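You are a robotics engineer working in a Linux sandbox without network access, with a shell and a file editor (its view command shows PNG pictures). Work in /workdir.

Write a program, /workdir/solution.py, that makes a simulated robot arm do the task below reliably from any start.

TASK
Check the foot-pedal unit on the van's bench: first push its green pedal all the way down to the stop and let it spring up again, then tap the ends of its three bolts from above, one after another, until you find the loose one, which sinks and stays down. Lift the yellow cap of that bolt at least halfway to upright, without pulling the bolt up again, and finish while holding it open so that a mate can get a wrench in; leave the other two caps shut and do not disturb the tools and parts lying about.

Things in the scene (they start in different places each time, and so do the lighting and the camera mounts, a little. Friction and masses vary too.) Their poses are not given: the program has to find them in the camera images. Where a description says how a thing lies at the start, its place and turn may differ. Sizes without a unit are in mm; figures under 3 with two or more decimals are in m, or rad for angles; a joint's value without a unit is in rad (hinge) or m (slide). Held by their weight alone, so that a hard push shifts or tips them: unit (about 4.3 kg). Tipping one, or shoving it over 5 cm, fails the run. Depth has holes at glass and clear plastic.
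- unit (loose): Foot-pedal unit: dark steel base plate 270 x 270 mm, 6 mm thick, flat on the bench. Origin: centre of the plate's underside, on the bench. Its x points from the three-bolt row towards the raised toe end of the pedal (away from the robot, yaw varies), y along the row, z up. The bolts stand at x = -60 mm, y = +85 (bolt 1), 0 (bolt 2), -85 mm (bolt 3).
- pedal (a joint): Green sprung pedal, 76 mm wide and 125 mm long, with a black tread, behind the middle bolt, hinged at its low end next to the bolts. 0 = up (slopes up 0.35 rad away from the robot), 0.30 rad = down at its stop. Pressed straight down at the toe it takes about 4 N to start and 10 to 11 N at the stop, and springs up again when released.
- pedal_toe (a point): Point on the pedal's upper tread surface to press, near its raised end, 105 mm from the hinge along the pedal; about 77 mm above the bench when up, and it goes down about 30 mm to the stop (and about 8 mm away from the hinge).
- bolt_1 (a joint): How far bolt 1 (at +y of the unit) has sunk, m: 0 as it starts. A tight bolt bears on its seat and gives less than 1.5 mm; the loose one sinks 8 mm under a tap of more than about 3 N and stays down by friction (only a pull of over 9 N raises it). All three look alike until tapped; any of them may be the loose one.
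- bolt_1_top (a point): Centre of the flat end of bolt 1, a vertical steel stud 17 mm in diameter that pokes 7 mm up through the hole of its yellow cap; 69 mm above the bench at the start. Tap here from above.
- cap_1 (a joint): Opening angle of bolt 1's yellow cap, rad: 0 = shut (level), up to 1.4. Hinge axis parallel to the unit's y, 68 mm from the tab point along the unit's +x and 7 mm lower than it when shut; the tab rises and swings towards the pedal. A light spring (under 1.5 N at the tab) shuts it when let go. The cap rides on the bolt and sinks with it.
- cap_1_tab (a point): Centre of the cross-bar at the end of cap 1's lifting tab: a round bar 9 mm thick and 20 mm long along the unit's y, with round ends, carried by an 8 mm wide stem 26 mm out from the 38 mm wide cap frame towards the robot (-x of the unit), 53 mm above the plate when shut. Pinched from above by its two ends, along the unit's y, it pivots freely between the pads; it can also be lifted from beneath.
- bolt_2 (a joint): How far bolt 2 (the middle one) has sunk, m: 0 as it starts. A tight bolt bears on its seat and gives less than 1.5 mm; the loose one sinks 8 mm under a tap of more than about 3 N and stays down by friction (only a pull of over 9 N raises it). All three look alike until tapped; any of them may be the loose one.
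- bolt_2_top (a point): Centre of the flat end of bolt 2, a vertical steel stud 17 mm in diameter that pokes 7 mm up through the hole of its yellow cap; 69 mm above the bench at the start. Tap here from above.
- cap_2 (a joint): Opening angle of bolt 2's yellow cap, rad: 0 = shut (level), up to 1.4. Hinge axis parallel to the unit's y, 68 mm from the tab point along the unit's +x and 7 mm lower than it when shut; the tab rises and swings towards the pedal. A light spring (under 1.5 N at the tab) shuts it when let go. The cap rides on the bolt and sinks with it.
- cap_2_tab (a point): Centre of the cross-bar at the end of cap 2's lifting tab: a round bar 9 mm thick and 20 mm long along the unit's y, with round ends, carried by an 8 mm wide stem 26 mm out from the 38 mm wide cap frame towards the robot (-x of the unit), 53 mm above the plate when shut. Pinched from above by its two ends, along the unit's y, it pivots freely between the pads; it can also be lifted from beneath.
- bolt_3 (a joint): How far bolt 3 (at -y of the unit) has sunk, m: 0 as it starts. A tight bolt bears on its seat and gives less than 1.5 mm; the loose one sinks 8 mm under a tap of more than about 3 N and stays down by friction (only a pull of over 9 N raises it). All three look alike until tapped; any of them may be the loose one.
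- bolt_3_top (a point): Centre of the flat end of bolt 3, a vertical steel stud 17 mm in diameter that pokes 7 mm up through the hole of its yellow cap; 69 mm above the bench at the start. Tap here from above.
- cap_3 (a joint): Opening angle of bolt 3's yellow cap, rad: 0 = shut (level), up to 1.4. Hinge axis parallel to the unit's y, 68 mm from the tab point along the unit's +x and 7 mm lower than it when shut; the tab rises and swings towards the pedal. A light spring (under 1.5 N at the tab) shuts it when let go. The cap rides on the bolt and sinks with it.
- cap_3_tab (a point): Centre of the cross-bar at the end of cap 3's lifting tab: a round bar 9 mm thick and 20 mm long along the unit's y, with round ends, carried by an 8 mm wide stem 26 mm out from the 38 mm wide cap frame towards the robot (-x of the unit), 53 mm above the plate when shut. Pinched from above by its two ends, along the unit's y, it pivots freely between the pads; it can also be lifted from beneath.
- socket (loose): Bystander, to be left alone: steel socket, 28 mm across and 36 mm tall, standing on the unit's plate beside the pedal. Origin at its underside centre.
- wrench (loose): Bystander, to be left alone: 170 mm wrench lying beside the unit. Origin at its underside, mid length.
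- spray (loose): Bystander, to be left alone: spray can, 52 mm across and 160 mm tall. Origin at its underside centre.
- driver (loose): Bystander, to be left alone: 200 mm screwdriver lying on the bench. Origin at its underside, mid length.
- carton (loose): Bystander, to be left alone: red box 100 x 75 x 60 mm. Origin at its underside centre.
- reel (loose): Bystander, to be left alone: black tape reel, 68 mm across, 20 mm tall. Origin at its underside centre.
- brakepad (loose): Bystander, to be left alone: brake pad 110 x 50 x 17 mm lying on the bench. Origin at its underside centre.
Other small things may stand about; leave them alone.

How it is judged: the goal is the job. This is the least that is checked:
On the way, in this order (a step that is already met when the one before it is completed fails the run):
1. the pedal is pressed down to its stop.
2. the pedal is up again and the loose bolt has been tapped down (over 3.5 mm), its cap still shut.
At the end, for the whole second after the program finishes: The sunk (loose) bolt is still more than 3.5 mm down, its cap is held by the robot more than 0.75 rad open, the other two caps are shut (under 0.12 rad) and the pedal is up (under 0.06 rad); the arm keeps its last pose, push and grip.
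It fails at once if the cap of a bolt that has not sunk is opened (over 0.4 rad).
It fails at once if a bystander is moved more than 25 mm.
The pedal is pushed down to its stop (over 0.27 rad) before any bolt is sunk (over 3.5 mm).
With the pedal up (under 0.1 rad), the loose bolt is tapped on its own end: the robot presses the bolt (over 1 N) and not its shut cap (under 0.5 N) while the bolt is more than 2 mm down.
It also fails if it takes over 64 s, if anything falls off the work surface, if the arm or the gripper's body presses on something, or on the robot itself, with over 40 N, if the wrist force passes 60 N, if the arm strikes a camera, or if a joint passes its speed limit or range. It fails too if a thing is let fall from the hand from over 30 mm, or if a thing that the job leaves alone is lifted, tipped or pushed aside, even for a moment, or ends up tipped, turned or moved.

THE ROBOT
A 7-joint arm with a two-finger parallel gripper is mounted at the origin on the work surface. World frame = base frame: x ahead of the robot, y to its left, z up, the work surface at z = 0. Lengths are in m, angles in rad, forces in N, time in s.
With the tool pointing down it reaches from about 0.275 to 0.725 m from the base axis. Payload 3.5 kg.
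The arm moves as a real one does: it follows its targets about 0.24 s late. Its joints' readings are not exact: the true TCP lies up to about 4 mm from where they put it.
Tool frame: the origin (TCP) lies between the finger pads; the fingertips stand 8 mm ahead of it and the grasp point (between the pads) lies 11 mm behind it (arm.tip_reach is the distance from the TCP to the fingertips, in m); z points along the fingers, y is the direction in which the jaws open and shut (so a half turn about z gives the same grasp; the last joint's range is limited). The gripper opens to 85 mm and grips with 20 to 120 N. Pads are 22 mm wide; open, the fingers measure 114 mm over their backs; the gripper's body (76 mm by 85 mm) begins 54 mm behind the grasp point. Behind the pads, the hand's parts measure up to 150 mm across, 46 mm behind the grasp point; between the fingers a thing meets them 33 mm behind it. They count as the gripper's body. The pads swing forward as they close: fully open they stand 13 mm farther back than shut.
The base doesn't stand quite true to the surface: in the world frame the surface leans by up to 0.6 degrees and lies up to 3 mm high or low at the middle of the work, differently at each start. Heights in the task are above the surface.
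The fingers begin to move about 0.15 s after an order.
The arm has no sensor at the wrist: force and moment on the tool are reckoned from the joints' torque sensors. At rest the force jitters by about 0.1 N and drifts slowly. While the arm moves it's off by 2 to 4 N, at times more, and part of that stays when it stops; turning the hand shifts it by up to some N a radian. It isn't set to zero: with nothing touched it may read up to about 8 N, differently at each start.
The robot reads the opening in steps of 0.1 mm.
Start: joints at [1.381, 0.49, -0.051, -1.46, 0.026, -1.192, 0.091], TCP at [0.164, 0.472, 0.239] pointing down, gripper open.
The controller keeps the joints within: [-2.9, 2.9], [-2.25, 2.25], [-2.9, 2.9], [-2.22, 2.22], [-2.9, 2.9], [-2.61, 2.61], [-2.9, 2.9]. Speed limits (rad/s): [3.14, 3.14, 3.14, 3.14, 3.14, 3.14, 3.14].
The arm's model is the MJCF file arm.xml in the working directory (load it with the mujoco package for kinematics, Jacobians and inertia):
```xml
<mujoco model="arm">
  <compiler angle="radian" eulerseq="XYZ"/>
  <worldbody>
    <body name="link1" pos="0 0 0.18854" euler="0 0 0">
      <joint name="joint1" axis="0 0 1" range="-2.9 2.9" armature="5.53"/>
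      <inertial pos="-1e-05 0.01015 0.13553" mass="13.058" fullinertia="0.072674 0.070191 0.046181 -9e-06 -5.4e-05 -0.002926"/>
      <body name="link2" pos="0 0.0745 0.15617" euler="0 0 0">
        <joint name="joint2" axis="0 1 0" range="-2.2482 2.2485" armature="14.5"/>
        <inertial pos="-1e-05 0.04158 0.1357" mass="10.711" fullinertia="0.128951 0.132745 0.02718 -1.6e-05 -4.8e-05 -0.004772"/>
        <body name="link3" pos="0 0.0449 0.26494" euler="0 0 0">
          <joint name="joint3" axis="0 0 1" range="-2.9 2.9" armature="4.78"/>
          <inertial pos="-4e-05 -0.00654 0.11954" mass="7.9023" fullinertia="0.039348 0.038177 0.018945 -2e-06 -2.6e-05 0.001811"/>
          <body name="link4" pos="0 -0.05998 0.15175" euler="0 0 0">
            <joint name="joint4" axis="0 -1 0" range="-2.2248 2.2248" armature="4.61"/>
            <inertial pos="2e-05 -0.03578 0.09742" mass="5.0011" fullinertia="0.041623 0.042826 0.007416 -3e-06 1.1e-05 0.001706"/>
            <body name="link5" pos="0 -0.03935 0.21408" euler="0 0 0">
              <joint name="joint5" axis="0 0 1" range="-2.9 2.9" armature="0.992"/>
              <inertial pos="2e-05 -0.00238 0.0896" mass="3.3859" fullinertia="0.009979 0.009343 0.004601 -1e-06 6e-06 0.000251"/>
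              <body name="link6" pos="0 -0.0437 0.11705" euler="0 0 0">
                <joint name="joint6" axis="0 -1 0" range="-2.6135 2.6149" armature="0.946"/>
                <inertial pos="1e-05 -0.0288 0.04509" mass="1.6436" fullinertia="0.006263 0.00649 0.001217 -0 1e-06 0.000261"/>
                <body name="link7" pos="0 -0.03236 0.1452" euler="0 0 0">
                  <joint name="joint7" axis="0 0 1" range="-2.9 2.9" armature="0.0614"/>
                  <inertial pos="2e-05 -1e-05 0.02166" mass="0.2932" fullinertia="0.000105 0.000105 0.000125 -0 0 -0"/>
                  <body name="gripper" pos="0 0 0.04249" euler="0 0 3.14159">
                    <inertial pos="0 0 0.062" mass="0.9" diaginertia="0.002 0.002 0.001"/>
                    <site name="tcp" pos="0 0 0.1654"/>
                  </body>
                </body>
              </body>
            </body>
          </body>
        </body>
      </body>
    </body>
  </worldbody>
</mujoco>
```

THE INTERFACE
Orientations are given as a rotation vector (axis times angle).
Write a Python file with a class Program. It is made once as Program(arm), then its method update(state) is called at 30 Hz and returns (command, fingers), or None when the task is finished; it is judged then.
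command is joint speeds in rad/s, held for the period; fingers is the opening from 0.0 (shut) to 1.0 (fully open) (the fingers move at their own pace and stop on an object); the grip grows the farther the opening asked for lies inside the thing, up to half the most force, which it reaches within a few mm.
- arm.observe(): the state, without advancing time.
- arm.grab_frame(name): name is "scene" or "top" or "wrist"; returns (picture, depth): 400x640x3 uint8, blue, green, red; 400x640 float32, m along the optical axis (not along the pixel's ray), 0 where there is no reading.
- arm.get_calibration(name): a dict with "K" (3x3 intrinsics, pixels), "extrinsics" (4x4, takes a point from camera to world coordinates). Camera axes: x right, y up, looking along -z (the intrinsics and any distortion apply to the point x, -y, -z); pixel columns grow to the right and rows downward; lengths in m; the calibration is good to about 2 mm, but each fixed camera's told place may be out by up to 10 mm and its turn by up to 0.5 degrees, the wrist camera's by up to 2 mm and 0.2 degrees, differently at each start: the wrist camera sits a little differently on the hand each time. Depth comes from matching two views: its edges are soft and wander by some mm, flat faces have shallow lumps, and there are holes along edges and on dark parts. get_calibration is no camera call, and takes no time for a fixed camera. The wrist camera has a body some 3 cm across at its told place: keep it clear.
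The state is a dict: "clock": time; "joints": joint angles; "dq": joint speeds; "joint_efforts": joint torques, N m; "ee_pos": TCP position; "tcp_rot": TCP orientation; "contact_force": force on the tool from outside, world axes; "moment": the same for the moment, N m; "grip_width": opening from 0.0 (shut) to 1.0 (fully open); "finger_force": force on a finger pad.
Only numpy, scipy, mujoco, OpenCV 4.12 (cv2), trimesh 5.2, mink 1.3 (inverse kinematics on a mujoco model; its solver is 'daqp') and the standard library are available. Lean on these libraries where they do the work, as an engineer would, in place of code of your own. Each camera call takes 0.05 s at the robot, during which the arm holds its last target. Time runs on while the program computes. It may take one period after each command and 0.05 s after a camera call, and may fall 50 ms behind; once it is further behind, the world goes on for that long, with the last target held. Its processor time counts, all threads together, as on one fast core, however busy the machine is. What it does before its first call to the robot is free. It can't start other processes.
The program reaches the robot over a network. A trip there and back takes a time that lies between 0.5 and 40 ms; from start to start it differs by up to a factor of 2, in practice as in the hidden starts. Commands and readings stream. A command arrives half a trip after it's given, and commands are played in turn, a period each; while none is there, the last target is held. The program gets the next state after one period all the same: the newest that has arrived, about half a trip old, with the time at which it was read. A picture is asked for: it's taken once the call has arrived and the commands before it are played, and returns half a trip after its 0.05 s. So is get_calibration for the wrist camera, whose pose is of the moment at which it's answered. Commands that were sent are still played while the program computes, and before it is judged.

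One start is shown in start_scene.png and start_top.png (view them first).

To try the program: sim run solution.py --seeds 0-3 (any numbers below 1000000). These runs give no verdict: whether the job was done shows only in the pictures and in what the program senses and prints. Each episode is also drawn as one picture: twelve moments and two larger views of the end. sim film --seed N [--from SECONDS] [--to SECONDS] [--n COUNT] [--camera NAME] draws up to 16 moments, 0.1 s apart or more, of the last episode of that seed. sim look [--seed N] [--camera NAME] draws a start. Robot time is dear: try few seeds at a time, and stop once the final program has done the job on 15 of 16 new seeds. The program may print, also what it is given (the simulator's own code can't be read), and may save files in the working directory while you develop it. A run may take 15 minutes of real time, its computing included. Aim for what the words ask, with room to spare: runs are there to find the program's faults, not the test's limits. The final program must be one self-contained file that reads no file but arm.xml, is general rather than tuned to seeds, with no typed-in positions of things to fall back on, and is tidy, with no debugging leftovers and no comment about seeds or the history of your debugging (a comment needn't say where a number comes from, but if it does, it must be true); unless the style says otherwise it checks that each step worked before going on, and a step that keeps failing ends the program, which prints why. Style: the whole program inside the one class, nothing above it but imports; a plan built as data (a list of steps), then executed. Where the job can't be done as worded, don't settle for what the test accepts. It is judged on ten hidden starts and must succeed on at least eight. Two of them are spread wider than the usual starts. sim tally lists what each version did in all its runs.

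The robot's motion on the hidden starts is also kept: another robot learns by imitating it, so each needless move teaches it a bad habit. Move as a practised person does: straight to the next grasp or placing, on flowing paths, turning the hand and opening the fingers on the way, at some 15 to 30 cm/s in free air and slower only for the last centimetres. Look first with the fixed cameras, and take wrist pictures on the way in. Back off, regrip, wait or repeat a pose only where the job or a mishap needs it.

View /workdir/start_scene.png

View /workdir/start_top.png

```bash
cd /workdir; ls -la; sim --help; cat arm.xml | head -5; nproc; python --version
```

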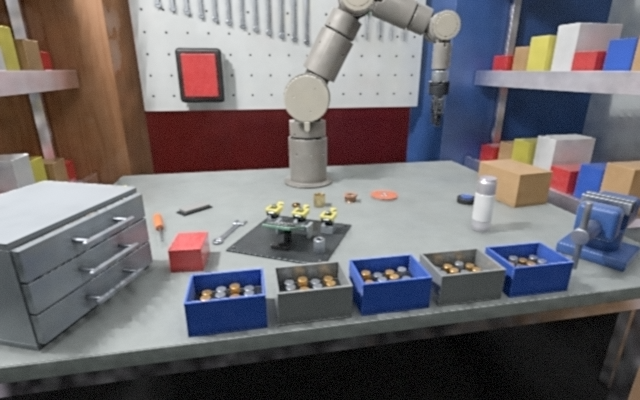

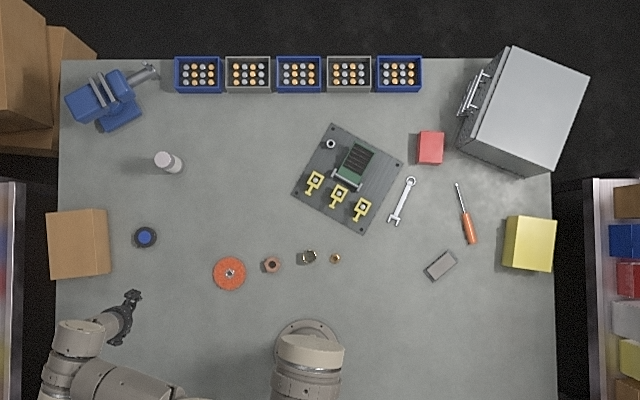

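```text
total 748
drwxr-xr-x  3 agent agent   4096 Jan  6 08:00 .
drwxr-xr-x 23 root  root    4096 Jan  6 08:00 ..
-rw-r--r--  1 agent agent   2442 Jan  1  1970 arm.xml
drwxr-xr-x  2 agent agent   4096 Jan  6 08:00 pics
-rw-r--r--  1 agent agent 360743 Jan  1  1970 start_scene.png
-rw-r--r--  1 agent agent 383900 Jan  1  1970 start_top.png
usage: sim [-h] {run,look,film,tally} ...

positional arguments:
  {run,look,film,tally}

options:
  -h, --help            show this help message and exit
<mujoco model="arm">
  <compiler angle="radian" eulerseq="XYZ"/>
  <worldbody>
    <body name="link1" pos="0 0 0.18854" euler="0 0 0">
      <joint name="joint1" axis="0 0 1" range="-2.9 2.9" armature="5.53"/>
4
Python 3.13.15
```

```bash
cd /workdir; for c in run look film tally; do sim $c --help; done; ls pics; sim tally; python -c "import mujoco, cv2, scipy, mink; print(mujoco.__version__)"; pip list 2>/dev/null
```

```bash
cd /workdir; sim look --seed 1 --camera wrist; sim look --seed 1 --camera top;  sim look --seed 2 --camera top; sim look --seed 3; ls pics
```

```text
usage: sim run [-h] [--seeds SEEDS] [--film] program

positional arguments:
  program

options:
  -h, --help     show this help message and exit
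  --seeds SEEDS
  --film
usage: sim look [-h] [--seed SEED] [--camera CAMERA]

options:
  -h, --help       show this help message and exit
  --seed SEED
  --camera CAMERA
usage: sim film [-h] [--seed SEED] [--from START] [--to STOP] [--n N]
                [--camera CAMERA]

options:
  -h, --help       show this help message and exit
  --seed SEED
  --from START
  --to STOP
  --n N
  --camera CAMERA
usage: sim tally [-h] [program]

positional arguments:
  program

options:
  -h, --help  show this help message and exit
no runs yet
3.10.0
```

```text
picture: /workdir/pics/look_1.png
picture: /workdir/pics/look_2.png
picture: /workdir/pics/look_3.png
picture: /workdir/pics/look_4.png
look_1.png
look_2.png
look_3.png
look_4.png
```

View /workdir/pics/look_1.png

View /workdir/pics/look_2.png

View /workdir/pics/look_3.png

View /workdir/pics/look_4.png

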